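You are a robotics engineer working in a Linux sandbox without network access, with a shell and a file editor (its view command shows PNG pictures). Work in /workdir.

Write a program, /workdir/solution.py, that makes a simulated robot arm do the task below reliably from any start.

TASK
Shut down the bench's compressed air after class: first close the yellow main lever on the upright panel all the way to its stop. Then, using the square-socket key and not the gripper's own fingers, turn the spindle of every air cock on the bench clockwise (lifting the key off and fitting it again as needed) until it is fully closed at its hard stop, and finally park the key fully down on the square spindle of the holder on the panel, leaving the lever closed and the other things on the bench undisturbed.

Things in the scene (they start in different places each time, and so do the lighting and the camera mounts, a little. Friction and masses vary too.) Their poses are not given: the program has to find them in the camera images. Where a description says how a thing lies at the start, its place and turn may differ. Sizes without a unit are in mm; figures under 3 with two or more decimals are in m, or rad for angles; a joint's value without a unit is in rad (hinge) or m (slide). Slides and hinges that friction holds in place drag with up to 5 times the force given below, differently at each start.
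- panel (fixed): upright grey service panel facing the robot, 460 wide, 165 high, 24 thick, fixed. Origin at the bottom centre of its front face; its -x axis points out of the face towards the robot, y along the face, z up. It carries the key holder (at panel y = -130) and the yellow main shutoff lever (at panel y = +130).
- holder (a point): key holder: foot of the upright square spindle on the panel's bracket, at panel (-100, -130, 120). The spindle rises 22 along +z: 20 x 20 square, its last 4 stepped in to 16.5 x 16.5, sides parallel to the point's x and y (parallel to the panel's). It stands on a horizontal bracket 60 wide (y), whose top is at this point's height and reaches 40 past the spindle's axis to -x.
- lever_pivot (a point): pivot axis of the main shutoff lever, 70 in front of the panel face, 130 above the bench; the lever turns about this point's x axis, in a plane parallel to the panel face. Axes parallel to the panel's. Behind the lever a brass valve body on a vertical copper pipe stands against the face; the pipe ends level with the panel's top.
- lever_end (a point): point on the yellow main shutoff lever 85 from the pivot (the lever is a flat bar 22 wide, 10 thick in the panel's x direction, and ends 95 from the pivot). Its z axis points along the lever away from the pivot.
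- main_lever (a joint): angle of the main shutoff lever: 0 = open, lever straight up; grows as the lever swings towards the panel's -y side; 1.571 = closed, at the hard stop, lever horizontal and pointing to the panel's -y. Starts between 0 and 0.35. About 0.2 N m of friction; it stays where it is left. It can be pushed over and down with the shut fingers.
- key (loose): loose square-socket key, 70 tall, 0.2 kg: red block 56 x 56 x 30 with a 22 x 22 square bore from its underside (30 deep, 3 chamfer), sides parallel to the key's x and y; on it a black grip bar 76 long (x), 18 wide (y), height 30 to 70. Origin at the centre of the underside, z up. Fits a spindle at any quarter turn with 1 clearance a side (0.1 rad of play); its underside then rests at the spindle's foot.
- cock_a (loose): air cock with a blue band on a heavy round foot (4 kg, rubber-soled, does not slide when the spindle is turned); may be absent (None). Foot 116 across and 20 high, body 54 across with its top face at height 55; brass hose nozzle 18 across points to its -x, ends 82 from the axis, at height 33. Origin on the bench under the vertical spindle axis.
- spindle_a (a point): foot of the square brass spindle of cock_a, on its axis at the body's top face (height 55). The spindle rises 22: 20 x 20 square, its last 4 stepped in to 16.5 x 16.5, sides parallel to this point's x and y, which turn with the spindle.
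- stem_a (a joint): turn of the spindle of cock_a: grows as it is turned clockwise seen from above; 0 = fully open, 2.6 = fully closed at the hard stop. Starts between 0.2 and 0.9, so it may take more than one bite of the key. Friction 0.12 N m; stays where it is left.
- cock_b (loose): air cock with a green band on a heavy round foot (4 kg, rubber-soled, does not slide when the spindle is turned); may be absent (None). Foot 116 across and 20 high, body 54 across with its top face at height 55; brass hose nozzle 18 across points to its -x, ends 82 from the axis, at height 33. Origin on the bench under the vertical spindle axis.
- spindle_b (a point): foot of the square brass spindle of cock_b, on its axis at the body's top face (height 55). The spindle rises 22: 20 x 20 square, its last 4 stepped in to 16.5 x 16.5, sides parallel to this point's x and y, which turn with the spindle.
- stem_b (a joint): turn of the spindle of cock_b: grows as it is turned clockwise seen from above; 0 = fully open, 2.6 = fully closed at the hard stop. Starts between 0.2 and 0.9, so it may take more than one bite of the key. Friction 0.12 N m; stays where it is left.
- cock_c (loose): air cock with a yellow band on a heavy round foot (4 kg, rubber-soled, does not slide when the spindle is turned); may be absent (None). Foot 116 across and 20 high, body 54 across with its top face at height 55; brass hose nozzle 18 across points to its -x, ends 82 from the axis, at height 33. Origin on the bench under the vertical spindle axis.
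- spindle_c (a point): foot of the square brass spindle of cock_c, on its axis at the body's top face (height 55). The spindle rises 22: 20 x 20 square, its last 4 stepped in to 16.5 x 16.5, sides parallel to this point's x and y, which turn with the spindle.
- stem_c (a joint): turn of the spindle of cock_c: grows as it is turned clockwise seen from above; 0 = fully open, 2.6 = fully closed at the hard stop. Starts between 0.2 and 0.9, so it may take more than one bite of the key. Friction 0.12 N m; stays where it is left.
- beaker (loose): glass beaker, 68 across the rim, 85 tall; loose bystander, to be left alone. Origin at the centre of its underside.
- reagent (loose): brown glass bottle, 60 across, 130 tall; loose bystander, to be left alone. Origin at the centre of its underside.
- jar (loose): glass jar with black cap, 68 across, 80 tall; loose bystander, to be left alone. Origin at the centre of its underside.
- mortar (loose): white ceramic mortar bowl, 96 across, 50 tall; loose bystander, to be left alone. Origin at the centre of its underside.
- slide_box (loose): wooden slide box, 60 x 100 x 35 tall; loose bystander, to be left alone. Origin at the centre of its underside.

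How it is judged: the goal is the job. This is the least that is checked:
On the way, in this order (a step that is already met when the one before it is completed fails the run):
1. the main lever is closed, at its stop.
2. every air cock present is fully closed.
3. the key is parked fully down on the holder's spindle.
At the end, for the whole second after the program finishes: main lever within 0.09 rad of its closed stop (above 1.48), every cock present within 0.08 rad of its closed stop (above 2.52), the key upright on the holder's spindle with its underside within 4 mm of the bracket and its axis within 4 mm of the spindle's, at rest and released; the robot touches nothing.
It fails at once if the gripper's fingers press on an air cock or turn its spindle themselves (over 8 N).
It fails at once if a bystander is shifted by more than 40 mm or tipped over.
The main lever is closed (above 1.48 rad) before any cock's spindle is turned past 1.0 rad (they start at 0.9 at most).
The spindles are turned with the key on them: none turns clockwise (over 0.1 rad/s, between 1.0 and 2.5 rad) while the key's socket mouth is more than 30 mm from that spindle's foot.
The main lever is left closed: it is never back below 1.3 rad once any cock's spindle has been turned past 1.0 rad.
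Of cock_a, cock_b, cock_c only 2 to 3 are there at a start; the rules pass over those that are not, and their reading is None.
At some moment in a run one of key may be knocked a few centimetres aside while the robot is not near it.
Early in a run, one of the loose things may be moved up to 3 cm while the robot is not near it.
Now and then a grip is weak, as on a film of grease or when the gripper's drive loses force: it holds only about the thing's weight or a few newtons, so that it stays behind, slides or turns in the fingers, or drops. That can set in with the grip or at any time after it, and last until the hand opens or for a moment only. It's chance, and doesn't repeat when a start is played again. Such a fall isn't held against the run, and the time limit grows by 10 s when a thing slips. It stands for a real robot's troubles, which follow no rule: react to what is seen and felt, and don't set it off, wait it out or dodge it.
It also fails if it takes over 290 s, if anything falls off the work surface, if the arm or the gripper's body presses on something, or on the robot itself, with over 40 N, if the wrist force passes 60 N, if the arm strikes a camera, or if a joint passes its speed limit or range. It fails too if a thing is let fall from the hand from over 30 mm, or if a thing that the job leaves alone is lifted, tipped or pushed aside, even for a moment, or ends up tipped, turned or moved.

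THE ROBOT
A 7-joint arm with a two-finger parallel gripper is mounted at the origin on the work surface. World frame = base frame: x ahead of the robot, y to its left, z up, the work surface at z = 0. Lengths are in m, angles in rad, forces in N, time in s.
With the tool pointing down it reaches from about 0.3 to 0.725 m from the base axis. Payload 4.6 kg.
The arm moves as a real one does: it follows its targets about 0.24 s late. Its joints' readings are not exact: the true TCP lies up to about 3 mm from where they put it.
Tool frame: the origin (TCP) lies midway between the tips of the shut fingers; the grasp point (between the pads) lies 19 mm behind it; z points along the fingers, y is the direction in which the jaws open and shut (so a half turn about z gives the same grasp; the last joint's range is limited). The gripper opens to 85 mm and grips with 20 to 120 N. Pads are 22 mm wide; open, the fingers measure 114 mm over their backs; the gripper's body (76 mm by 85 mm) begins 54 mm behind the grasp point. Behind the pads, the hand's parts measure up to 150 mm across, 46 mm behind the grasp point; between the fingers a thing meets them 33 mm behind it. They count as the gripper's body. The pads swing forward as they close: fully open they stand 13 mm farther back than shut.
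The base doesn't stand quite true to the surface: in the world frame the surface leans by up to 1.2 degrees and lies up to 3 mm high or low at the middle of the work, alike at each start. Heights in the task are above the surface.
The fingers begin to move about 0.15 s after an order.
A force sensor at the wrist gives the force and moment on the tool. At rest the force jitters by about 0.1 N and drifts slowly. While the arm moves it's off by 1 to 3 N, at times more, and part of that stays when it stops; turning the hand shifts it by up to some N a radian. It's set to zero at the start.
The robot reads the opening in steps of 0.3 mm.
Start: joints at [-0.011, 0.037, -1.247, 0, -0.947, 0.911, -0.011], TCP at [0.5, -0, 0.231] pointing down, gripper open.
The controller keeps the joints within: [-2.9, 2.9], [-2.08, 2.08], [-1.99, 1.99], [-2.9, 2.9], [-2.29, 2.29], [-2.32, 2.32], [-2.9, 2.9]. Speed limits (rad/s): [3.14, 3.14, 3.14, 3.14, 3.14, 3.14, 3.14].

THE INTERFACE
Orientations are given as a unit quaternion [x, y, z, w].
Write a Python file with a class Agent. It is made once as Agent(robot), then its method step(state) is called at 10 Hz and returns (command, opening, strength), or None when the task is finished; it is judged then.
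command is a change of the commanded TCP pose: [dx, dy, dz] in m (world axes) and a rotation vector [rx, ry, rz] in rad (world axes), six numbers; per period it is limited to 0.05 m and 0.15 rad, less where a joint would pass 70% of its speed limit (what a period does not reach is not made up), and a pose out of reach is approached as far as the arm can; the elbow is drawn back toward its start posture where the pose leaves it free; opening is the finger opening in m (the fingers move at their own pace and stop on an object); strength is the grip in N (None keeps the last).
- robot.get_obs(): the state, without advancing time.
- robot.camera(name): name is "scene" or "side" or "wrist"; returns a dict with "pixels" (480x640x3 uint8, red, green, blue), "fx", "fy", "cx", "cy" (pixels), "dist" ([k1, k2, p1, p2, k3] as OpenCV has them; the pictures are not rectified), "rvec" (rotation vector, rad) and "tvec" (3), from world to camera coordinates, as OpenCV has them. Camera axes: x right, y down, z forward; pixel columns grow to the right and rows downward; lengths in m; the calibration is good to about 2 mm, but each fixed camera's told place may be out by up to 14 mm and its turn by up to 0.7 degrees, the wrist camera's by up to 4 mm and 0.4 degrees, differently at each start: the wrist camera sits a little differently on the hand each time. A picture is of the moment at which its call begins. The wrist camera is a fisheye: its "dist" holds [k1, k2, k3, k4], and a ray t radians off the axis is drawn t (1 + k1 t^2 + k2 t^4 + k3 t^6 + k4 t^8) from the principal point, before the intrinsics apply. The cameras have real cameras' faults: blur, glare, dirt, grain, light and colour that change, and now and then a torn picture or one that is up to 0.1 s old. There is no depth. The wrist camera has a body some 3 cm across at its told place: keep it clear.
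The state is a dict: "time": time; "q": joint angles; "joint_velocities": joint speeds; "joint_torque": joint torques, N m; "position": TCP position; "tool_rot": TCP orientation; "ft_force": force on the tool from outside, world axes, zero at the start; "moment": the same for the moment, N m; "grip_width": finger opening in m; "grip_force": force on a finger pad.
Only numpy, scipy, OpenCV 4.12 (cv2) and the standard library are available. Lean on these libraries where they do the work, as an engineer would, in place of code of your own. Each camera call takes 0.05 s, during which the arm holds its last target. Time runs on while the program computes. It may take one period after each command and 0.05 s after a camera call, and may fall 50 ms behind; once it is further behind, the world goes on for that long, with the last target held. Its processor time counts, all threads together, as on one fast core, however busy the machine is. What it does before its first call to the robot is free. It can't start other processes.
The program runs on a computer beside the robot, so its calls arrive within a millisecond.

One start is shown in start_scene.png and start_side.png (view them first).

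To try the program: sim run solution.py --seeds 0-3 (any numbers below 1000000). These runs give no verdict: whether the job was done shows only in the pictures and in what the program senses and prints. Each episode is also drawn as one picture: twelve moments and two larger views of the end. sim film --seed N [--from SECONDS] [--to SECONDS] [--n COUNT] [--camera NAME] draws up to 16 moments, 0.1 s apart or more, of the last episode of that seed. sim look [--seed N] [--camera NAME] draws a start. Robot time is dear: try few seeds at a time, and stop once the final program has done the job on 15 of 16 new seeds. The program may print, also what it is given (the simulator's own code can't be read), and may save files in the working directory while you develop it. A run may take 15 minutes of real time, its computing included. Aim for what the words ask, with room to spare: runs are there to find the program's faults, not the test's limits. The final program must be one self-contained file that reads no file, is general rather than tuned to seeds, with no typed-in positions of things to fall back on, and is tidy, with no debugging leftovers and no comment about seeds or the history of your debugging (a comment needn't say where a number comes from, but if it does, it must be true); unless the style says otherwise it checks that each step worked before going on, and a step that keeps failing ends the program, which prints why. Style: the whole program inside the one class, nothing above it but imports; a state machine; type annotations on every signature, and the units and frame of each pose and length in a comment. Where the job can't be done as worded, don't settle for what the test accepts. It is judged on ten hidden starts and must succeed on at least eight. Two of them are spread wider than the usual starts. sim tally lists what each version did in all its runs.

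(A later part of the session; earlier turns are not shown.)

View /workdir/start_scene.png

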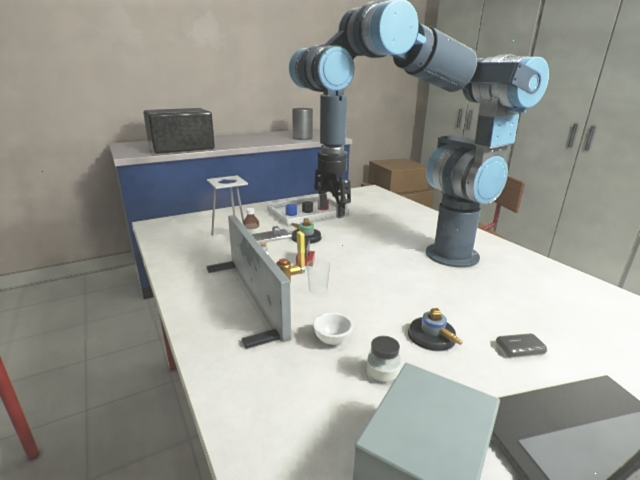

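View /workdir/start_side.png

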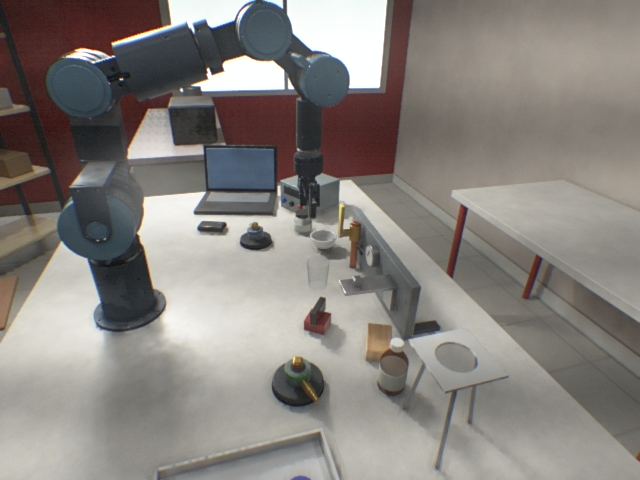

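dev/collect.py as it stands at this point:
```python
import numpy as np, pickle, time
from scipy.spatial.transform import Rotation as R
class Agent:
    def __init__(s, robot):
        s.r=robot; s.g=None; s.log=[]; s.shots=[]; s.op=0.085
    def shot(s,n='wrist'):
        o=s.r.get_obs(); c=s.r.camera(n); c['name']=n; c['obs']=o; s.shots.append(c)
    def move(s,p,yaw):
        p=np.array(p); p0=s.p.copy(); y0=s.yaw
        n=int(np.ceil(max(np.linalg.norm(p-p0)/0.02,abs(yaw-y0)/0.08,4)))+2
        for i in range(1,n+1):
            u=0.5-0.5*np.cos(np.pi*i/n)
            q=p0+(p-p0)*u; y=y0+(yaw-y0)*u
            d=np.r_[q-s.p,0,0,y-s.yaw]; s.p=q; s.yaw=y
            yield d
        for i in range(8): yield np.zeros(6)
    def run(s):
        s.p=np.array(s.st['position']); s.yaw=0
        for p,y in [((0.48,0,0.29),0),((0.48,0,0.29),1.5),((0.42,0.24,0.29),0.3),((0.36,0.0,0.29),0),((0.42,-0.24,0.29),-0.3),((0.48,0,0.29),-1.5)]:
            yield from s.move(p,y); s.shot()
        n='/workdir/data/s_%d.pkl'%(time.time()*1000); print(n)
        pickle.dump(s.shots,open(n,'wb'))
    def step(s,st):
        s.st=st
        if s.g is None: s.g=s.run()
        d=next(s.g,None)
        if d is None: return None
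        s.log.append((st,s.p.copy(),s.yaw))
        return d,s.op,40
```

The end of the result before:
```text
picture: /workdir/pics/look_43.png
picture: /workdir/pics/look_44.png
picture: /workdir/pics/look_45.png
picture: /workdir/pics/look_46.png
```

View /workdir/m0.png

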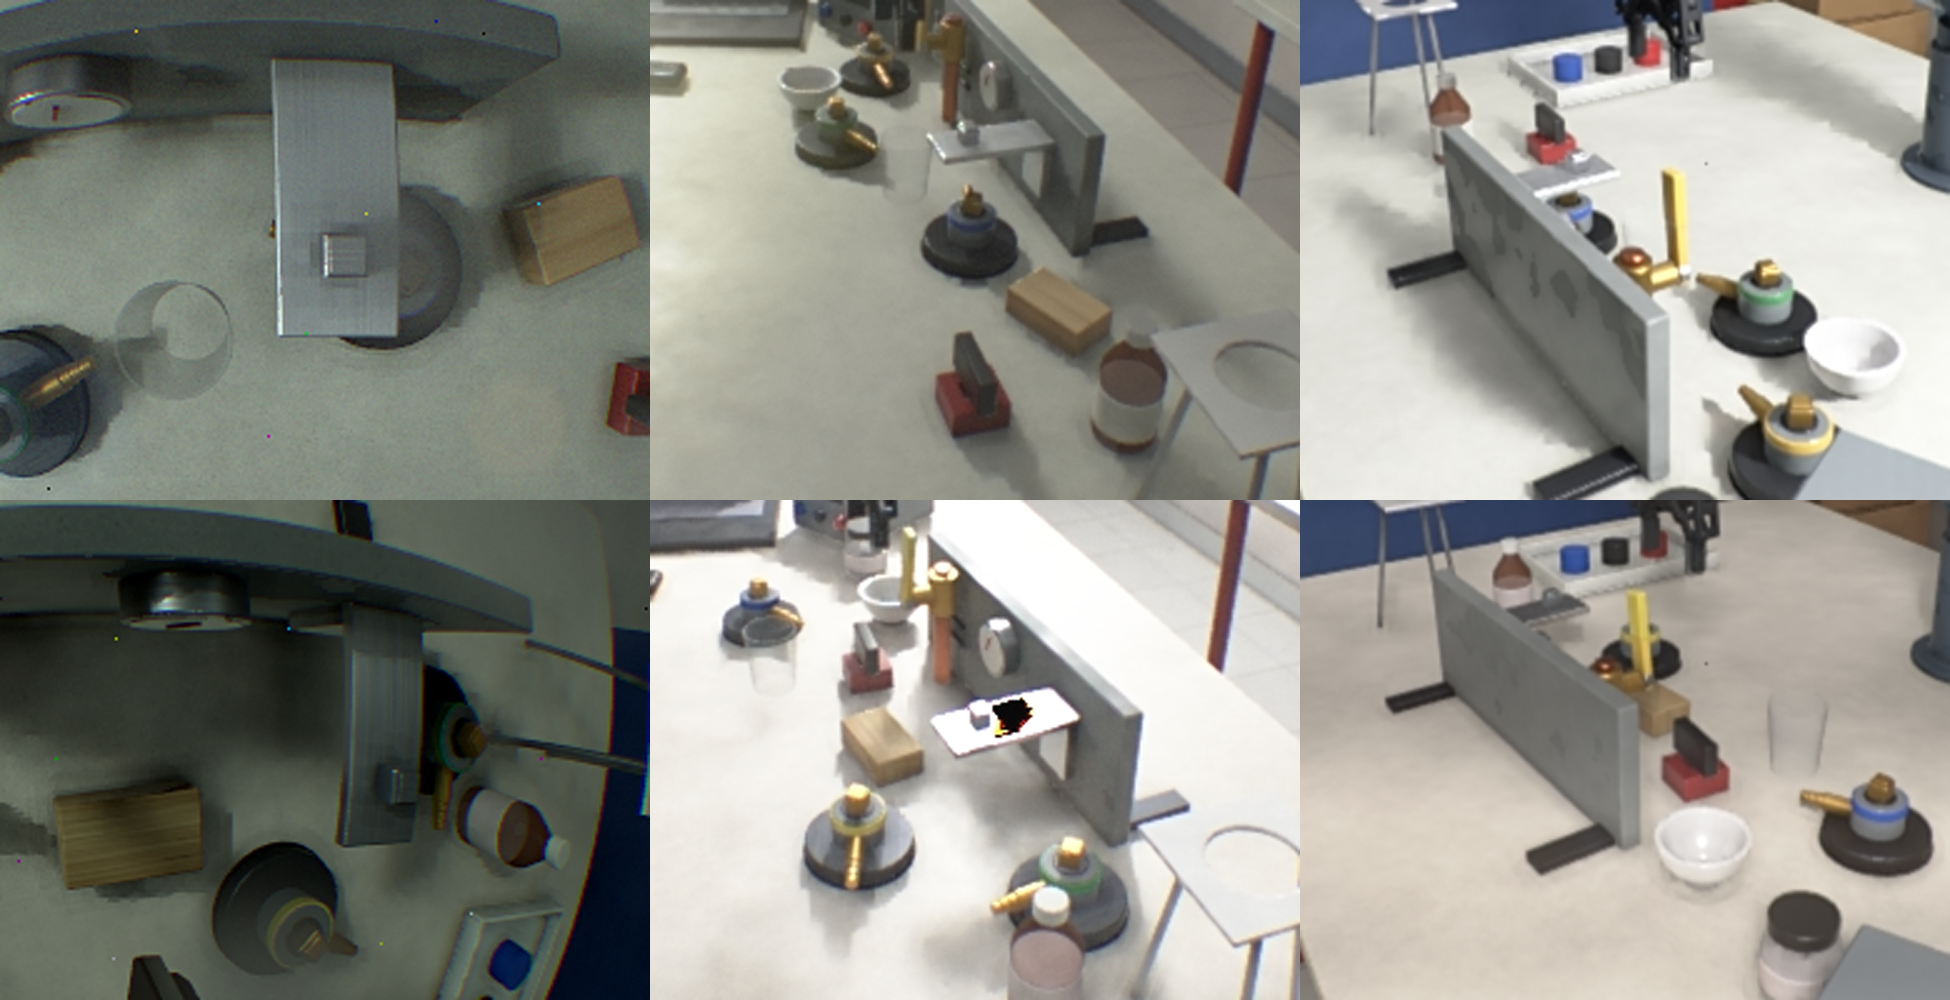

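```bash
cd /workdir; i=0; mv data/s_1799215744924.pkl data/s0.pkl; mv data/s_1799215745048.pkl data/s1.pkl; mv data/s_1799215745089.pkl data/s2.pkl; mv data/s_1799215744976.pkl data/s3.pkl; mv data/s_1799215755276.pkl data/s4.pkl; mv data/s_1799215755977.pkl data/s5.pkl
python3 - <<'E'
import pickle,numpy as np,cv2
from scipy.spatial.transform import Rotation as R
np.set_printoptions(precision=4,suppress=True,linewidth=150)
for s in range(6):
    c=pickle.load(open(f'data/s{s}.pkl','rb'))[0]
    Rc=R.from_rotvec(np.ravel(c['rvec'])).as_matrix(); C=-Rc.T@np.ravel(c['tvec'])
    Rt=R.from_quat(c['obs']['tool_rot']).as_matrix()
    print([c[k] for k in('fx','fy','cx','cy','dist')],Rt.T@(C-c['obs']['position']),(Rt.T@Rc.T).ravel())
f=lambda s,i,x,y:cv2.resize(pickle.load(open(f'data/s{s}.pkl','rb'))[i]['pixels'][y:y+200,x:x+300,::-1],None,fx=3.2,fy=3.2,interpolation=cv2.INTER_CUBIC)
cv2.imwrite('m0.png',np.vstack([np.hstack([f(4,0,170,80),f(4,2,170,50)]),np.hstack([f(2,4,170,50),f(0,0,170,80)])]))
E
```

View /workdir/m0.png

```text
[213.0, 213.1, 319.5, 239.5, array([-0.0129, -0.0052,  0.    ,  0.    ])] [ 0.0783  0.0075 -0.1429] [-0.0003 -0.9524 -0.3048  1.     -0.0002 -0.0004  0.0003 -0.3048  0.9524]
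[213.0, 213.1, 319.5, 239.5, array([-0.0129, -0.0052,  0.    ,  0.    ])] [ 0.0783  0.0075 -0.1429] [-0.0003 -0.9524 -0.3048  1.     -0.0002 -0.0004  0.0003 -0.3048  0.9524]
[213.0, 213.1, 319.5, 239.5, array([-0.0129, -0.0052,  0.    ,  0.    ])] [ 0.0783  0.0075 -0.1429] [-0.0003 -0.9524 -0.3048  1.     -0.0002 -0.0004  0.0003 -0.3048  0.9524]
[213.0, 213.1, 319.5, 239.5, array([-0.0129, -0.0052,  0.    ,  0.    ])] [ 0.0783  0.0075 -0.1429] [-0.0003 -0.9524 -0.3048  1.     -0.0002 -0.0004  0.0003 -0.3048  0.9524]
[213.0, 213.1, 319.5, 239.5, array([-0.0129, -0.0052,  0.    ,  0.    ])] [ 0.0783  0.0075 -0.1429] [-0.0003 -0.9524 -0.3048  1.     -0.0002 -0.0004  0.0003 -0.3048  0.9524]
[213.0, 213.1, 319.5, 239.5, array([-0.0129, -0.0052,  0.    ,  0.    ])] [ 0.0783  0.0075 -0.1429] [-0.0003 -0.9524 -0.3048  1.     -0.0002 -0.0004  0.0003 -0.3048  0.9524]
```

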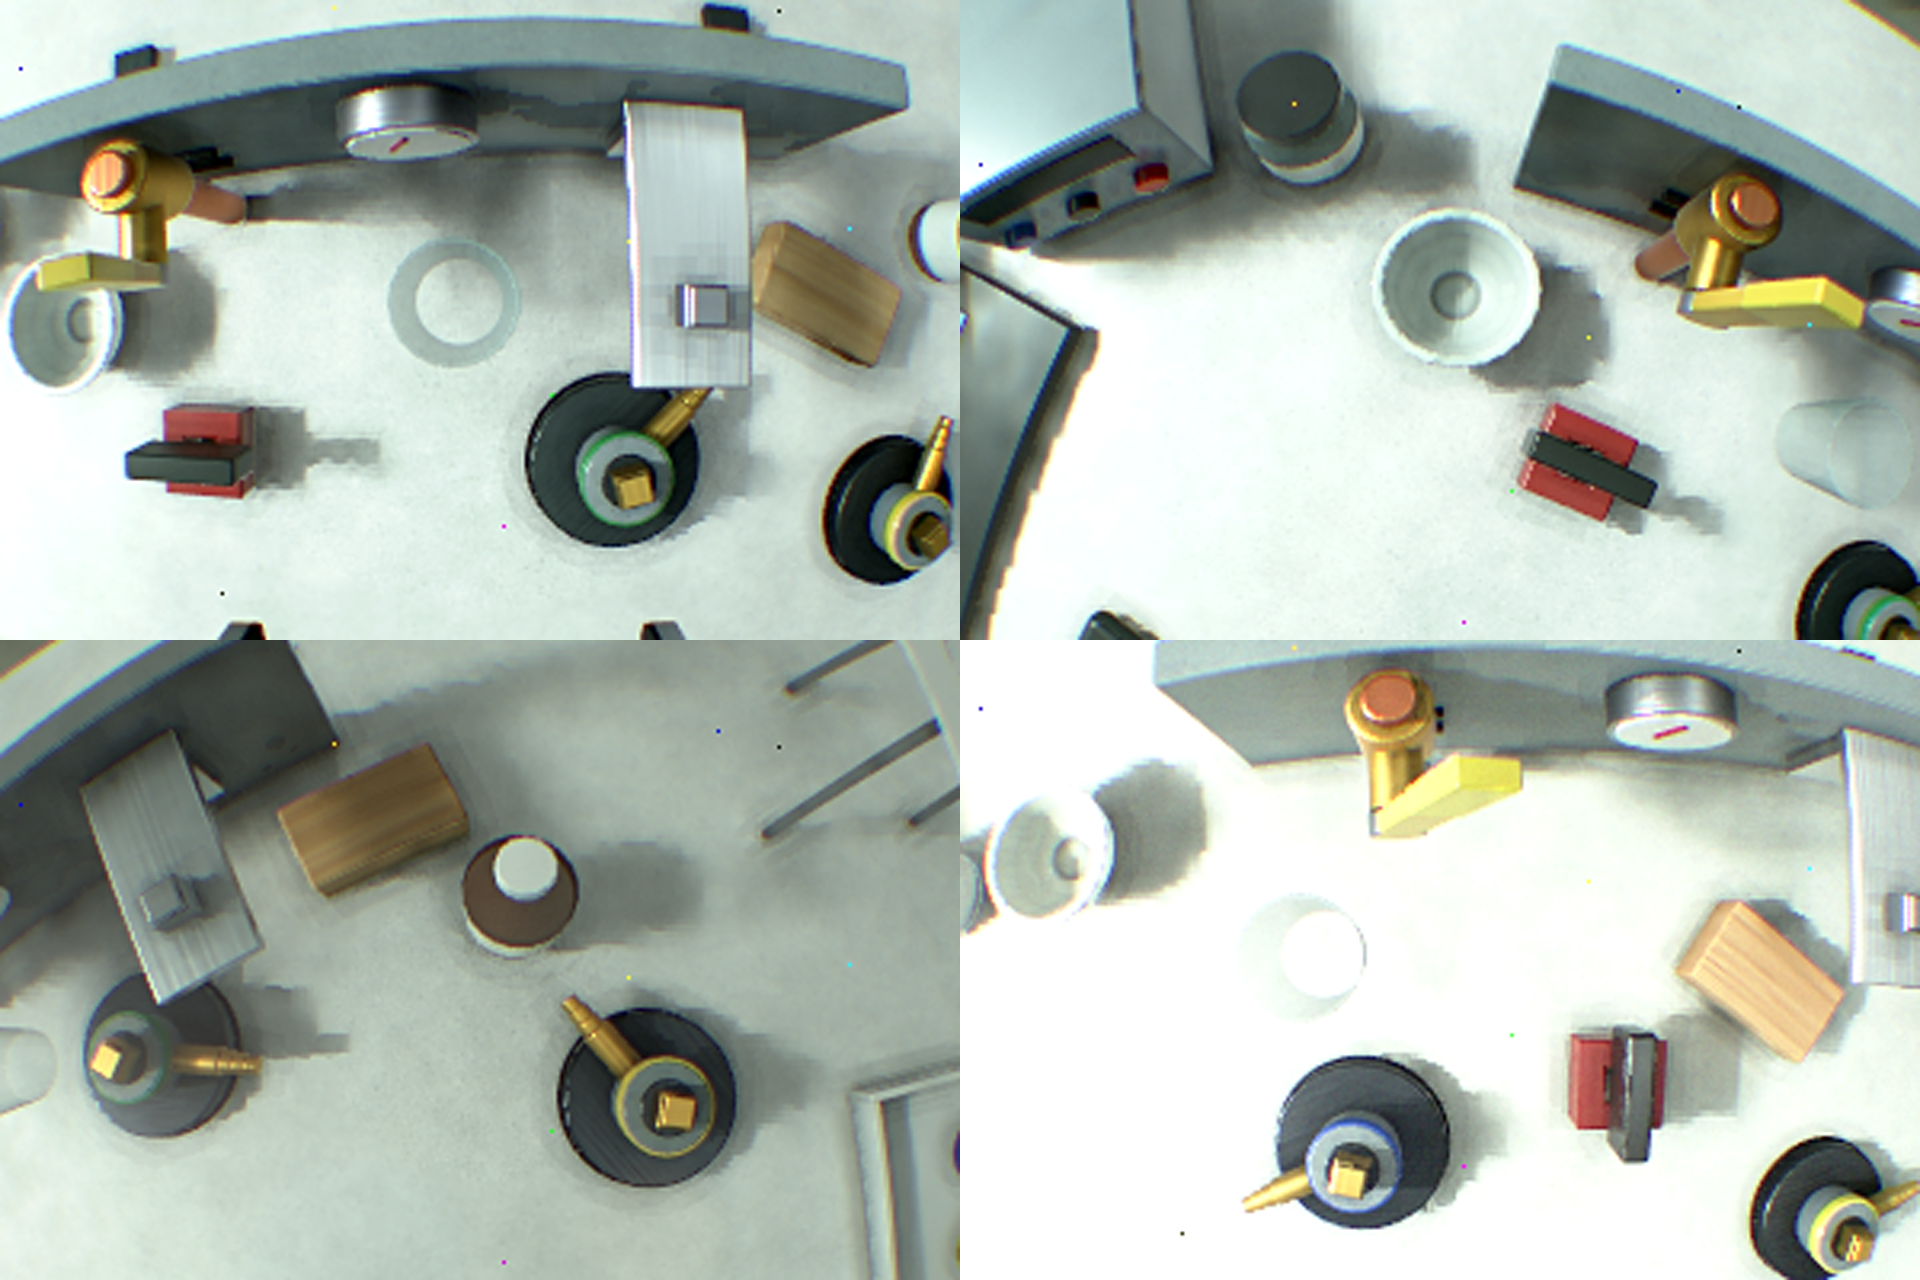

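```bash
cd /workdir; cat > dev/p_head.py <<'E'
from collections.abc import Callable, Generator
from typing import Any

import cv2
import numpy as np
from scipy import fft, ndimage
from scipy.optimize import least_squares
from scipy.spatial.transform import Rotation


class Agent:
    CELL = 0.003  # m, side of a cell of the top-down maps
    MAP_ORIGIN = complex(0.17, -0.576)  # m, bench x + iy of the maps' first cell
    MAP_SHAPE = (240, 384)  # cells along bench x and y
    # Boxes as (x0, x1, y0, y1, z0, z1), m, in the frame of the thing that they belong to.
    SLAB = (0.0, 0.024, -0.23, 0.23, 0.0, 0.165)
    BRACKET = (-0.14, 0.0, -0.16, -0.10, 0.114, 0.12)
    KEY_BLOCK = (-0.028, 0.028, -0.028, 0.028, 0.0, 0.03)
    KEY_BAR = (-0.038, 0.038, -0.009, 0.009, 0.03, 0.07)
    LEVER = (-0.005, 0.005, -0.011, 0.011, 0.025, 0.095)  # from the pivot, lever upright
    PIVOT = np.array([-0.07, 0.13, 0.13])  # m, panel frame
    HOLDER = np.array([-0.10, -0.13, 0.12])  # m, panel frame
    def __init__(self, robot: Any) -> None:
        self.robot = robot
        self.calib = np.zeros(9)
        self.models = self._build_models()
E
cat > dev/p_vision.py <<'E'
    # ------------------------------------------------------------------ geometry

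    @staticmethod
    def _rot(axis: str, angle: float) -> np.ndarray:
        """Matrix of a turn by angle (rad) about axis 'x', 'y' or 'z'."""
        return cv2.Rodrigues(np.eye(3)["xyz".index(axis)] * angle)[0]

    @staticmethod
    def _wrap(angle: float, period: float) -> float:
        """The angle (rad) brought into -period/2 .. period/2."""
        return (angle + period / 2) % period - period / 2

    def _place(self, pose: np.ndarray, points: np.ndarray) -> np.ndarray:
        """Points (m) from the frame of a thing or hand at pose into the bench frame."""
        return points @ self._rot("z", pose[3]).T + pose[:3]

    @staticmethod
    def _bench(calib: np.ndarray) -> tuple[np.ndarray, np.ndarray]:
        """Rotation and shift (m) that take bench coordinates into world coordinates."""
        rot = cv2.Rodrigues(np.array([calib[6], calib[7], 0.0]))[0]
        middle = np.array([0.5, 0.0, 0.0])
        return rot, middle - rot @ middle + [0.0, 0.0, calib[8]]

    @staticmethod
    def _box_edges(box: tuple, step: float, top_only: bool = False) -> np.ndarray:
        """Samples every step (m) along a box's edges, each (point, one face normal, the other)."""
        limits, axes, samples = np.reshape(box, (3, 2)), np.eye(3), []
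        for along, i, j in ((0, 1, 2), (1, 0, 2)) if top_only else ((0, 1, 2), (1, 0, 2), (2, 0, 1)):
            length = limits[along, 1] - limits[along, 0]
            count = max(2, round(length / step))
            for side_i in (0, 1):
                for side_j in (1,) if j == 2 else (0, 1):
                    for part in (np.arange(count) + 1) / (count + 1):
                        point = (axes[along] * (limits[along, 0] + part * length)
                                 + axes[i] * limits[i, side_i] + axes[j] * limits[j, side_j])
                        samples.append([point, axes[i] * (2 * side_i - 1), axes[j] * (2 * side_j - 1)])
        return np.array(samples)

    @staticmethod
    def _rim_edges(radius: float, height: float, count: int, up: float) -> np.ndarray:
        """Samples along the top (up = 1) or bottom (up = -1) rim of an upright cylinder, in m."""
        angles = np.arange(count) * 2 * np.pi / count
        outward = np.c_[np.cos(angles), np.sin(angles), np.zeros(count)]
        return np.stack([outward * radius + [0, 0, height], outward, np.tile([0, 0, up], (count, 1))], 1)

    def _build_models(self) -> dict[str, dict[str, np.ndarray]]:
        """Edge models in the things' own frames (m): the fixed edges, and those moved by the joint."""
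        tip = self._box_edges((-0.00825, 0.00825, -0.00825, 0.00825, 0.018, 0.022), 0.004, True)
        shoulder = self._box_edges((-0.01, 0.01, -0.01, 0.01, 0.0, 0.018), 0.004, True)
        rest = np.zeros((2, 3))
        bracket = self._box_edges(self.BRACKET, 0.006, True)
        return {
            "panel": {"fixed": np.concatenate([self._box_edges(self.SLAB, 0.012, True), bracket]),
                      "moving": self._box_edges(self.LEVER, 0.008)},
            "holder": {"fixed": np.concatenate([bracket - np.vstack([self.HOLDER, rest]), shoulder]),
                       "moving": np.zeros((0, 3, 3))},
            "cock": {"fixed": np.concatenate([self._rim_edges(0.058, 0.019, 48, 1.0),
                                              self._rim_edges(0.058, 0.001, 48, -1.0),
                                              self._rim_edges(0.027, 0.054, 32, 1.0)]),
                     "moving": shoulder + np.vstack([[0, 0, 0.055], rest])},
            "key": {"fixed": np.zeros((0, 3, 3)),
                    "moving": np.concatenate([self._box_edges(self.KEY_BLOCK, 0.005),
                                              self._box_edges(self.KEY_BAR, 0.005)])},
        }

    def _joint(self, kind: str, angle: float) -> tuple[np.ndarray, np.ndarray]:
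        """Rotation and shift (m) of a thing's moving part in the thing's frame, at angle (rad)."""
        if kind == "panel":
            return self._rot("x", angle), self.PIVOT
        if kind == "key":
            rot, grasp = self._rot("y", angle), np.array([0.0, 0.0, 0.055])
            return rot, grasp - rot @ grasp
        return self._rot("z", -angle), np.zeros(3)

    def _edges(self, kind: str, pose: np.ndarray) -> np.ndarray:
        """Edge samples of a thing at pose, in the bench frame (m)."""
        rot, shift = self._joint(kind, pose[4])
        moving = self.models[kind]["moving"] @ rot.T
        moving[:, 0] += shift
        edges = np.concatenate([self.models[kind]["fixed"], moving]) @ self._rot("z", pose[3]).T
        edges[:, 0] += pose[:3]
        return edges

    # ------------------------------------------------------------------ camera

    def _make_view(self, shot: dict, pixels: np.ndarray) -> dict:
        """A wrist picture, white-balanced on the bench top, with its colour maps and told pose."""
        image = cv2.GaussianBlur(pixels.astype(np.float32), (0, 0), 0.6)
        patch = image[90:270:4, 170:470:4].reshape(-1, 3)
        level = patch.sum(1)
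        image /= np.maximum(np.median(patch[level >= np.median(level)], 0), 1.0)
        red, green, blue = cv2.split(image)
        total = red + green + blue + 0.2
        usable = np.zeros(image.shape[:2], np.float32)
        cv2.circle(usable, (round(shot["cx"]), round(shot["cy"])), 270, 1.0, -1)
        usable[272:] = 0.0  # the hand fills the picture's lower part
        return {"image": image, "usable": usable, "log": np.log(total),
                "red": np.clip((red - green - np.maximum(green - blue, 0)) / total / 0.2, 0, 1),
                "yellow": np.clip((np.minimum(red, green) - blue) / total / 0.12, 0, 1),
                "rot": cv2.Rodrigues(np.asarray(shot["rvec"], float))[0], "shift": np.ravel(shot["tvec"]),
                "focal": np.array([shot["fx"], shot["fy"]]), "centre": np.array([shot["cx"], shot["cy"]]),
                "dist": np.ravel(shot["dist"])}

    def _camera(self, view: dict, calib: np.ndarray) -> tuple[np.ndarray, np.ndarray]:
        """Rotation and shift (m) from bench coordinates into the view's true camera coordinates."""
        bench_rot, bench_shift = self._bench(calib)
        mount = cv2.Rodrigues(calib[3:6].copy())[0]
        return mount @ view["rot"] @ bench_rot, mount @ (view["rot"] @ bench_shift + view["shift"]) + calib[:3]

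    def _eye(self, view: dict) -> np.ndarray:
        """Where the view's camera stood (m, bench frame)."""
        rot, shift = self._camera(view, self.calib)
        return -rot.T @ shift

    def _project(self, view: dict, points: np.ndarray, calib: np.ndarray | None = None) -> np.ndarray:
        """Pixels (column, row) of bench-frame points (m) in a fisheye view."""
        rot, shift = self._camera(view, self.calib if calib is None else calib)
        local = points @ rot.T + shift
        off_axis = np.hypot(local[..., 0], local[..., 1]) + 1e-9
        angle = np.arctan2(off_axis, local[..., 2])
        drawn = angle * np.polyval([*view["dist"][::-1], 1.0], angle * angle)
        return local[..., :2] * (drawn / off_axis)[..., None] * view["focal"] + view["centre"]

    @staticmethod
    def _sample(image: np.ndarray, pixels: np.ndarray) -> np.ndarray:
        """Interpolated image values at an (n, 2) or (n, m, 2) array of pixels."""
        grid = pixels.astype(np.float32)
        if grid.ndim == 2:
            return cv2.remap(image, grid[None], None, cv2.INTER_LINEAR)[0]
        return cv2.remap(image, grid, None, cv2.INTER_LINEAR)

    def _colour(self, views: list[dict], name: str, points: np.ndarray) -> np.ndarray:
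        """How 'red' or 'yellow' (0..1) the views show each row of an (n, m, 3) array of bench points (m)."""
        total, weight = np.zeros(len(points)), np.full(len(points), 1e-6)
        for view in views:
            pixels = self._project(view, points)
            usable = self._sample(view["usable"], pixels)
            total += (self._sample(view[name], pixels) * usable).sum(1)
            weight += usable.sum(1)
        return total / weight

    # ------------------------------------------------------------------ coarse search

    def _top_maps(self, views: list[dict], height: float) -> dict[str, np.ndarray]:
        """The views fused into top-down maps of the plane at height (m) above the bench.

        'slope' is the direction in which brightness grows, as a complex number; 'edge' is its
        square, which does not tell the bright side from the dark one.
        """
        rows, cols = np.indices(self.MAP_SHAPE) * self.CELL
        points = np.dstack([rows + self.MAP_ORIGIN.real, cols + self.MAP_ORIGIN.imag, np.full(rows.shape, height)])
        maps, weights = dict.fromkeys(("slope", "edge", "red", "yellow"), 0.0), 0.1
        for view in views:
            pixels, ray = self._project(view, points), points - self._eye(view)
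            weight = self._sample(view["usable"], pixels) * (ray[..., 2] ** 2 / (ray ** 2).sum(2)) ** 2
            along_x, along_y = np.gradient(cv2.GaussianBlur(self._sample(view["log"], pixels), (0, 0), 1.0))
            slope = (along_x + 1j * along_y) / np.sqrt(along_x ** 2 + along_y ** 2 + 0.03 ** 2)
            layers = {"slope": slope, "edge": slope ** 2, "red": self._sample(view["red"], pixels),
                      "yellow": self._sample(view["yellow"], pixels)}
            maps = {name: maps[name] + weight * layer for name, layer in layers.items()}
            weights = weights + weight
        return {name: (layer / weights).astype(np.complex64) for name, layer in maps.items()}

    def _correlate(self, layers: list[tuple], yaws: np.ndarray) -> tuple[np.ndarray, np.ndarray]:
        """Best score and its yaw (rad) for a template's origin in every map cell.

        A layer is (map, template points as x + iy in m, their weights, how many times the
        weights turn when the template turns once).
        """
        spectra = [fft.fft2(layer[0]) for layer in layers]
        best, best_yaw = np.full(self.MAP_SHAPE, -np.inf), np.zeros(self.MAP_SHAPE)
        for yaw in yaws:
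            total = 0.0
            for spectrum, (_, points, weights, order) in zip(spectra, layers):
                cells = points * np.exp(1j * yaw) / self.CELL
                kernel = np.zeros(self.MAP_SHAPE, np.complex64)
                np.add.at(kernel, (np.rint(cells.real).astype(int), np.rint(cells.imag).astype(int)),
                          weights * np.exp(1j * order * yaw) / len(points))
                total = total + spectrum * fft.fft2(kernel).conj()
            score = fft.ifft2(total).real
            best_yaw[score > best] = yaw
            best = np.maximum(best, score)
        return best, best_yaw

    def _peaks(self, score: np.ndarray, yaw: np.ndarray, reach: float, count: int) -> list[tuple[float, np.ndarray]]:
        """The highest separate peaks within reach (m) of the base axis, as (score, pose)."""
        rows, cols = np.indices(self.MAP_SHAPE)
        places = self.MAP_ORIGIN + (rows + 1j * cols) * self.CELL
        peak = (score == ndimage.maximum_filter(score, 41)) & (abs(places) > 0.26) & (abs(places) < reach)
        found = [(float(value), np.array([place.real, place.imag, 0.0, angle, 0.0]))
                 for value, place, angle in zip(score[peak], places[peak], yaw[peak])]
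        return [found[index] for index in np.argsort(-score[peak])[:count]]

    def _outline(self, maps: dict, box: tuple, weight: float) -> tuple:
        """Template layer for the outline of a box's top face."""
        edges = self._box_edges(box, 0.004, True)
        return (maps["edge"], edges[:, 0] @ [1, 1j, 0], weight * (edges[:, 1] @ [1, 1j, 0]) ** 2, 2)

    @staticmethod
    def _patch(x0: float, x1: float, y0: float, y1: float) -> np.ndarray:
        """Points (x + iy, m) that fill a rectangle."""
        return (np.arange(x0, x1, 0.002)[:, None] + 1j * np.arange(y0, y1, 0.002)).ravel()

    def _search_panel(self, views: list[dict]) -> tuple[float, np.ndarray]:
        """Score and rough pose of the panel, from its top face, bracket and brass valve."""
        top, shelf = self._top_maps(views, 0.165), self._top_maps(views, 0.125)
        layers = [self._outline(top, self.SLAB, 1.0), self._outline(shelf, self.BRACKET, 1.0),
                  (shelf["yellow"], self._patch(-0.074, -0.01, 0.12, 0.14), 0.5, 0)]
        score, pose = self._peaks(*self._correlate(layers, np.arange(-0.7, 0.7, 0.02)), 0.9, 1)[0]
        pose[4] = self._lever_angle(views, pose)
        return score, pose

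    def _lever_angle(self, views: list[dict], panel: np.ndarray) -> float:
        """The lever angle (rad) at which the views show most yellow along the lever."""
        angles = np.arange(-0.1, 1.75, 0.02)
        bar = np.array([[0.0, y, z] for y in (-0.009, 0.0, 0.009) for z in np.arange(0.04, 0.095, 0.005)])
        points = np.array([self._place(panel, bar @ self._rot("x", angle).T + self.PIVOT) for angle in angles])
        return float(angles[np.argmax(ndimage.gaussian_filter1d(self._colour(views, "yellow", points), 3))])

    def _search_cocks(self, views: list[dict]) -> list[tuple[float, np.ndarray]]:
        """Scores and rough poses of the likeliest cocks: a dark round foot under a brass spindle."""
        foot, body, top = (self._top_maps(views, height) for height in (0.014, 0.052, 0.072))
        circle = np.exp(2j * np.pi * np.arange(96) / 96)
        layers = [(foot["slope"], 0.059 * circle, circle, 1), (body["edge"], 0.027 * circle, 0.5 * circle ** 2, 2),
                  (top["yellow"], self._patch(-0.007, 0.008, -0.007, 0.008), 0.5, 0),
                  (top["yellow"], 0.036 * circle, -0.5, 0)]
        return self._peaks(*self._correlate(layers, np.zeros(1)), 0.76, 5)

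    def _search_key(self, views: list[dict], height: float) -> tuple[float, np.ndarray]:
        """Score and rough pose of the key standing upright with its underside at height (m)."""
        block, bar = self._top_maps(views, height + 0.027), self._top_maps(views, height + 0.068)
        strip = self._patch(-0.026, 0.027, 0.012, 0.027)
        layers = [(block["red"], np.r_[strip, -strip], 1.5, 0),
                  (bar["red"], self._patch(-0.036, 0.037, -0.007, 0.008), -0.7, 0),
                  self._outline(block, self.KEY_BLOCK, 0.5), self._outline(bar, self.KEY_BAR, 0.5)]
        score, pose = self._peaks(*self._correlate(layers, np.arange(0, np.pi, 0.1)), 0.76, 1)[0]
        pose[2] = height
        return score, pose

    # ------------------------------------------------------------------ fine fit

    def _visible(self, kind: str, pose: np.ndarray, edges: np.ndarray, eye: np.ndarray) -> np.ndarray:
        """Which of a thing's edge samples can be seen from eye (m, bench frame)."""
        rays = eye - edges[:, 0]
        facing = np.einsum("nij,nj->ni", edges[:, 1:], rays) > 0
        seen = facing.any(1)
        if kind == "cock":  # of the foot only the outline counts
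            seen[:96] &= ~facing[:96].all(1)
        if kind == "key":  # the block and the bar hide parts of each other
            rot, shift = self._joint(kind, pose[4])
            turn = self._rot("z", pose[3])
            start, ray = ((edges[:, 0] - pose[:3]) @ turn - shift) @ rot, rays @ turn @ rot + 1e-9
            for box in (self.KEY_BLOCK, self.KEY_BAR):
                cuts = (np.reshape(box, (3, 2)) - start[..., None]) / ray[..., None]
                enter, leave = cuts.min(2).max(1), cuts.max(2).min(1)
                seen &= leave < np.maximum(enter, 0.0) + 0.005
        return seen

    def _match(self, view: dict, kind: str, pose: np.ndarray, span: float) -> dict[str, np.ndarray]:
        """For a thing's visible edge samples, the picture's edges within span pixels across them."""
        edges = self._edges(kind, pose)
        pixels = self._project(view, edges[:, 0])
        along = self._project(view, edges[:, 0] + 0.001 * np.cross(edges[:, 1], edges[:, 2])) - pixels
        length = np.linalg.norm(along, axis=1)
        index = np.flatnonzero(self._visible(kind, pose, edges, self._eye(view)) & (length > 0.25)
                               & (self._sample(view["usable"], pixels) > 0.99))
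        if not len(index):
            return {"index": index, "offset": np.zeros(0), "weight": np.zeros(0)}
        pixels, along = pixels[index], along[index] / length[index, None]
        across = along[:, ::-1] * [1, -1]
        steps = np.arange(-span - 1, span + 1.1, 0.5)
        line = pixels[:, None] + steps[:, None] * across[:, None]
        profile = sum(self._sample(view["image"], line + shift * along[:, None]) for shift in (-1, 0, 1)) / 3
        change = np.linalg.norm(profile[:, 2:] - profile[:, :-2], axis=2) / np.sqrt(profile[:, 1:-1].sum(2) + 0.3)
        steps, middle = steps[2:-2], change[:, 1:-1]
        is_peak = (middle >= change[:, :-2]) & (middle > change[:, 2:])
        best = np.argmax(is_peak * np.sqrt(middle) * np.exp(-0.5 * (steps / span) ** 2), 1)
        rows = np.arange(len(index))
        before, at, after = change[rows, best], change[rows, best + 1], change[rows, best + 2]
        offset = steps[best] + np.clip(0.25 * (after - before) / (2 * at - before - after + 1e-6), -0.5, 0.5)
        return {"index": index, "across": across, "offset": offset, "pixels": pixels + offset[:, None] * across,
                "weight": is_peak[rows, best] * at ** 2 / (at ** 2 + 0.04 ** 2)}

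    def _fit(self, views: list[dict], things: list[tuple[str, np.ndarray]], sigma: np.ndarray,
             spans: tuple, calibrate: bool = False) -> list[tuple[float, np.ndarray]]:
        """Fit things (kind, pose) to the views' edges; gives each one's (support 0..1, pose).

        sigma is how far each element of a pose may be out (m, rad); spans are the search
        widths (pixels) of the rounds. With calibrate, self.calib is fitted along with them.
        """
        size = 5 * len(things)
        prior = np.concatenate([pose for _, pose in things] + [self.calib])
        scale = np.r_[np.tile(sigma, len(things)), self.CALIB_SIGMA * calibrate]
        free = np.flatnonzero(scale)

        def unpack(moves: np.ndarray) -> tuple[np.ndarray, np.ndarray]:
            values = prior.copy()
            values[free] += moves * scale[free]
            return values[:size].reshape(-1, 5), values[size:]

        def residuals(moves: np.ndarray, matches: list[list[dict]]) -> np.ndarray:
            poses, calib = unpack(moves)
            points = [self._edges(kind, pose)[:, 0] for (kind, _), pose in zip(things, poses)]
            errors = [((self._project(view, edge[match["index"]], calib) - match["pixels"]) * match["across"]).sum(1)
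                      * match["weight"] for edge, row in zip(points, matches)
                      for view, match in zip(views, row) if len(match["index"])]
            return np.concatenate(errors + [moves])

        def match_all(moves: np.ndarray, span: float) -> list[list[dict]]:
            poses, self.calib = unpack(moves)
            return [[self._match(view, kind, pose, span) for view in views] for (kind, _), pose in zip(things, poses)]

        moves = np.zeros(len(free))
        for span in spans:
            moves = least_squares(residuals, moves, args=(match_all(moves, span),), loss="cauchy",
                                  f_scale=span / 3, max_nfev=5).x
        support = [np.concatenate([match["weight"] * (abs(match["offset"]) < 1.0) for match in row] + [[0.0]]).mean()
                   for row in match_all(moves, 2.0)]
        return list(zip(support, unpack(moves)[0]))

    def _nozzle_yaw(self, views: list[dict], cock: np.ndarray) -> float:
        """Yaw (rad, bench frame) of a cock, whose brass nozzle points to its -x."""
        yaws = np.arange(0, 2 * np.pi, 0.02)
        nozzle = np.array([[-x, y, 0.034] for x in np.arange(0.04, 0.078, 0.004) for y in (-0.004, 0.0, 0.004)])
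        points = np.array([self._place(np.r_[cock[:3], yaw], nozzle) for yaw in yaws])
        return float(yaws[np.argmax(ndimage.gaussian_filter1d(self._colour(views, "yellow", points), 4, mode="wrap"))])
E
sed -i 's/^    def __init__/    CALIB_SIGMA = np.array([0.002] * 3 + [0.004] * 3 + [0.012, 0.012, 0.002])\n    def __init__/' dev/p_head.py
cat > dev/t1.py <<'E'
import pickle,sys,time
exec(open('dev/p_head.py').read()+open('dev/p_vision.py').read())
np.set_printoptions(precision=4,suppress=True,linewidth=150)
def draw(a,v,things,k=2):
    im=cv2.resize(np.clip(v['image'][...,::-1]*200,0,255).astype(np.uint8),None,fx=k,fy=k,interpolation=cv2.INTER_CUBIC)
    for kind,p in things:
        e=a._edges(kind,p); e=e[a._visible(kind,p,e,a._eye(v))]
        for q in a._project(v,e[:,0]): cv2.circle(im,tuple(np.rint((q+.5)*k-.5).astype(int)),1,(255,0,255),-1)
    return im
if __name__=='__main__':
  for s in range(6):
    a=Agent(None); V=[a._make_view(c,c['pixels']) for c in pickle.load(open(f'data/s{s}.pkl','rb'))]
    t=time.process_time()
    P=a._search_panel(V); C=a._search_cocks(V); K=a._search_key(V,0)
    print(s,P,K,time.process_time()-t); 
    for c in C: print('  ',c)
    th=[('panel',P[1])]+[('cock',c[1]) for c in C if c[0]>0.8]+[('key',K[1])]
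    t=time.process_time()
    r=a._fit(V,th,np.array([.01,.01,.0002,.1,.1]),(5,4,3,2,2),True)
    for x in r: print('  fit',x)
    print('  calib',a.calib,time.process_time()-t)
    th=[(k,p) for (k,_),(_,p) in zip(th,r)]
    im=[draw(a,v,th)[:640,160:1120] for v in V]
    cv2.imwrite(f'data/o{s}.png',np.vstack([np.hstack([im[0],im[1]]),np.hstack([im[2],im[4]])]))
E
OMP_NUM_THREADS=1 OPENBLAS_NUM_THREADS=1 python3 dev/t1.py
```

View /workdir/data/o4.png

```text
0 (1.678148865699768, array([ 0.689, -0.114,  0.   ,  0.04 ,  0.34 ])) (1.3902661800384521, array([ 0.473, -0.12 ,  0.   ,  0.   ,  0.   ])) 0.80686722
   (1.6770069599151611, array([0.428, 0.042, 0.   , 0.   , 0.   ]))
   (1.5269744396209717, array([ 0.377, -0.291,  0.   ,  0.   ,  0.   ]))
   (0.6235458850860596, array([ 0.542, -0.234,  0.   ,  0.   ,  0.   ]))
   (0.5780940055847168, array([0.236, 0.42 , 0.   , 0.   , 0.   ]))
   (0.5293605327606201, array([ 0.476, -0.165,  0.   ,  0.   ,  0.   ]))
  fit (np.float64(0.7687926880238368), array([ 0.6893, -0.1138,  0.    ,  0.0466,  0.3492]))
  fit (np.float64(0.7248947232393026), array([ 0.4309,  0.0439,  0.    , -0.1555,  0.1018]))
  fit (np.float64(0.5818375142039479), array([ 0.3794, -0.2943, -0.0001, -0.0848,  0.0256]))
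  fit (np.float64(0.8127562082971488), array([ 0.4767, -0.1181, -0.    ,  0.0233,  0.0064]))
  calib [ 0.0045  0.0005 -0.0005 -0.0043 -0.01    0.0032 -0.0085 -0.0097  0.0016] 0.93395786
1 (1.9021975994110107, array([0.638, 0.063, 0.   , 0.   , 0.18 ])) (1.508540391921997, array([ 0.5  , -0.198,  0.   ,  1.8  ,  0.   ])) 0.7779369979999999
   (1.714474081993103, array([0.398, 0.213, 0.   , 0.   , 0.   ]))
   (1.675575852394104, array([0.539, 0.081, 0.   , 0.   , 0.   ]))
   (0.9521515965461731, array([ 0.617, -0.258,  0.   ,  0.   ,  0.   ]))
   (0.7086014151573181, array([ 0.482, -0.198,  0.   ,  0.   ,  0.   ]))
   (0.6113468408584595, array([0.233, 0.423, 0.   , 0.   , 0.   ]))
  fit (np.float64(0.6793884499763188), array([0.6366, 0.0634, 0.0001, 0.0075, 0.1698]))
  fit (np.float64(0.6267839354349346), array([ 0.3998,  0.2107, -0.    ,  0.6077,  0.0441]))
  fit (np.float64(0.5353626669156812), array([ 0.5383,  0.0798, -0.    , -0.0873,  0.0478]))
  fit (np.float64(0.2627352535789147), array([ 0.6195, -0.2616,  0.    ,  0.0156, -0.0164]))
  fit (np.float64(0.8492537090617619), array([ 0.4987, -0.1982, -0.    ,  1.8135,  0.0003]))
  calib [ 0.0005  0.0025 -0.0005  0.0012 -0.0078  0.0019 -0.0055  0.0118  0.0008] 1.302103141
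2 (1.7544690370559692, array([ 0.692, -0.015,  0.   ,  0.08 ,  0.2  ])) (0.8594068288803101, array([0.365, 0.312, 0.   , 1.2  , 0.   ])) 0.7563303609999998
   (1.651327133178711, array([ 0.554, -0.066,  0.   ,  0.   ,  0.   ]))
   (1.5630687475204468, array([ 0.425, -0.36 ,  0.   ,  0.   ,  0.   ]))
   (0.6971348524093628, array([ 0.626, -0.264,  0.   ,  0.   ,  0.   ]))
   (0.6411672830581665, array([0.245, 0.429, 0.   , 0.   , 0.   ]))
   (0.4753151535987854, array([0.581, 0.189, 0.   , 0.   , 0.   ]))
  fit (np.float64(0.8337755351777141), array([ 0.6907, -0.012 ,  0.0026,  0.1022,  0.1657]))
  fit (np.float64(0.6997442719047756), array([ 0.5563, -0.0639,  0.    ,  0.9187,  0.2979]))
  fit (np.float64(0.5901543132814706), array([ 0.431 , -0.3598, -0.0001, -0.2122,  0.153 ]))
  fit (np.float64(0.6212503502372861), array([ 0.363 ,  0.3136, -0.    ,  1.2858,  0.0199]))
  calib [ 0.0029  0.0016  0.0001 -0.0026 -0.0027  0.0104 -0.0048  0.0036  0.    ] 0.8337463010000006
3 (1.7721121311187744, array([ 0.626,  0.135,  0.   , -0.04 ,  0.3  ])) (1.231233835220337, array([0.545, 0.357, 0.   , 0.1  , 0.   ])) 0.6819174820000002
   (1.7744009494781494, array([ 0.392, -0.189,  0.   ,  0.   ,  0.   ]))
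   (1.5834829807281494, array([0.494, 0.114, 0.   , 0.   , 0.   ]))
   (1.578417420387268, array([ 0.563, -0.264,  0.   ,  0.   ,  0.   ]))
   (0.7182750701904297, array([0.242, 0.429, 0.   , 0.   , 0.   ]))
   (0.5322145223617554, array([ 0.647, -0.39 ,  0.   ,  0.   ,  0.   ]))
  fit (np.float64(0.8521752185799017), array([ 0.6269,  0.1362, -0.    , -0.0385,  0.2532]))
  fit (np.float64(0.5627837097852902), array([ 0.3944, -0.1884, -0.    , -0.4623,  0.0994]))
  fit (np.float64(0.6049375438070796), array([0.4938, 0.1153, 0.    , 0.4275, 0.0027]))
  fit (np.float64(0.4843538317258106), array([ 0.5646, -0.2604,  0.    ,  0.0584, -0.2832]))
  fit (np.float64(0.7000120715224811), array([ 0.5438,  0.3567,  0.    ,  0.0465, -0.001 ]))
  calib [ 0.0034 -0.0001 -0.0007 -0.001  -0.009   0.0039 -0.0072 -0.0011  0.0024] 1.3217903079999997
4 (1.7522246837615967, array([0.653, 0.027, 0.   , 0.04 , 0.22 ])) (1.4350593090057373, array([0.485, 0.162, 0.   , 1.5  , 0.   ])) 0.7691805949999999
   (1.7936036586761475, array([ 0.455, -0.093,  0.   ,  0.   ,  0.   ]))
   (1.5760178565979004, array([ 0.422, -0.315,  0.   ,  0.   ,  0.   ]))
   (0.7727715969085693, array([ 0.572, -0.234,  0.   ,  0.   ,  0.   ]))
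   (0.6496918201446533, array([0.245, 0.426, 0.   , 0.   , 0.   ]))
   (0.6149993538856506, array([0.644, 0.393, 0.   , 0.   , 0.   ]))
  fit (np.float64(0.8542759494497723), array([0.6533, 0.027 , 0.    , 0.0446, 0.1725]))
  fit (np.float64(0.6684619139729359), array([ 0.4566, -0.0936, -0.0001,  0.1956, -0.0678]))
  fit (np.float64(0.5137909929342478), array([ 0.4239, -0.3147,  0.0017,  0.3309, -0.1839]))
  fit (np.float64(0.7107575718472928), array([ 0.4854,  0.1638, -0.    ,  1.5001,  0.0115]))
  calib [ 0.0026 -0.0017  0.0003 -0.0031 -0.006   0.001  -0.0078 -0.003  -0.0006] 0.9673324619999999
5 (1.845334529876709, array([0.698, 0.117, 0.   , 0.1  , 0.06 ])) (1.445807695388794, array([ 0.539, -0.102,  0.   ,  2.1  ,  0.   ])) 0.7426839950000002
   (1.7613098621368408, array([0.476, 0.087, 0.   , 0.   , 0.   ]))
   (1.690207839012146, array([ 0.428, -0.165,  0.   ,  0.   ,  0.   ]))
   (1.5349256992340088, array([0.506, 0.288, 0.   , 0.   , 0.   ]))
   (0.8732473254203796, array([ 0.635, -0.261,  0.   ,  0.   ,  0.   ]))
   (0.693477213382721, array([0.239, 0.426, 0.   , 0.   , 0.   ]))
  fit (np.float64(0.8482973556814768), array([0.6945, 0.1207, 0.0006, 0.0999, 0.076 ]))
  fit (np.float64(0.5400021117537805), array([ 0.4758,  0.0872, -0.0014, -0.1083, -0.1479]))
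  fit (np.float64(0.6622134558546047), array([ 0.4285, -0.1636,  0.    ,  0.1304,  0.1353]))
  fit (np.float64(0.5474195502634741), array([0.5007, 0.2905, 0.    , 0.8326, 0.0983]))
  fit (np.float64(0.26349955168048733), array([ 0.6307, -0.2602,  0.    , -0.014 ,  0.0144]))
  fit (np.float64(0.8129963061113036), array([ 0.5364, -0.0987, -0.    ,  2.1191,  0.0037]))
  calib [ 0.0043 -0.0023 -0.0005  0.0012 -0.007   0.0081 -0.0096  0.0027  0.0003] 1.7996370030000008
```

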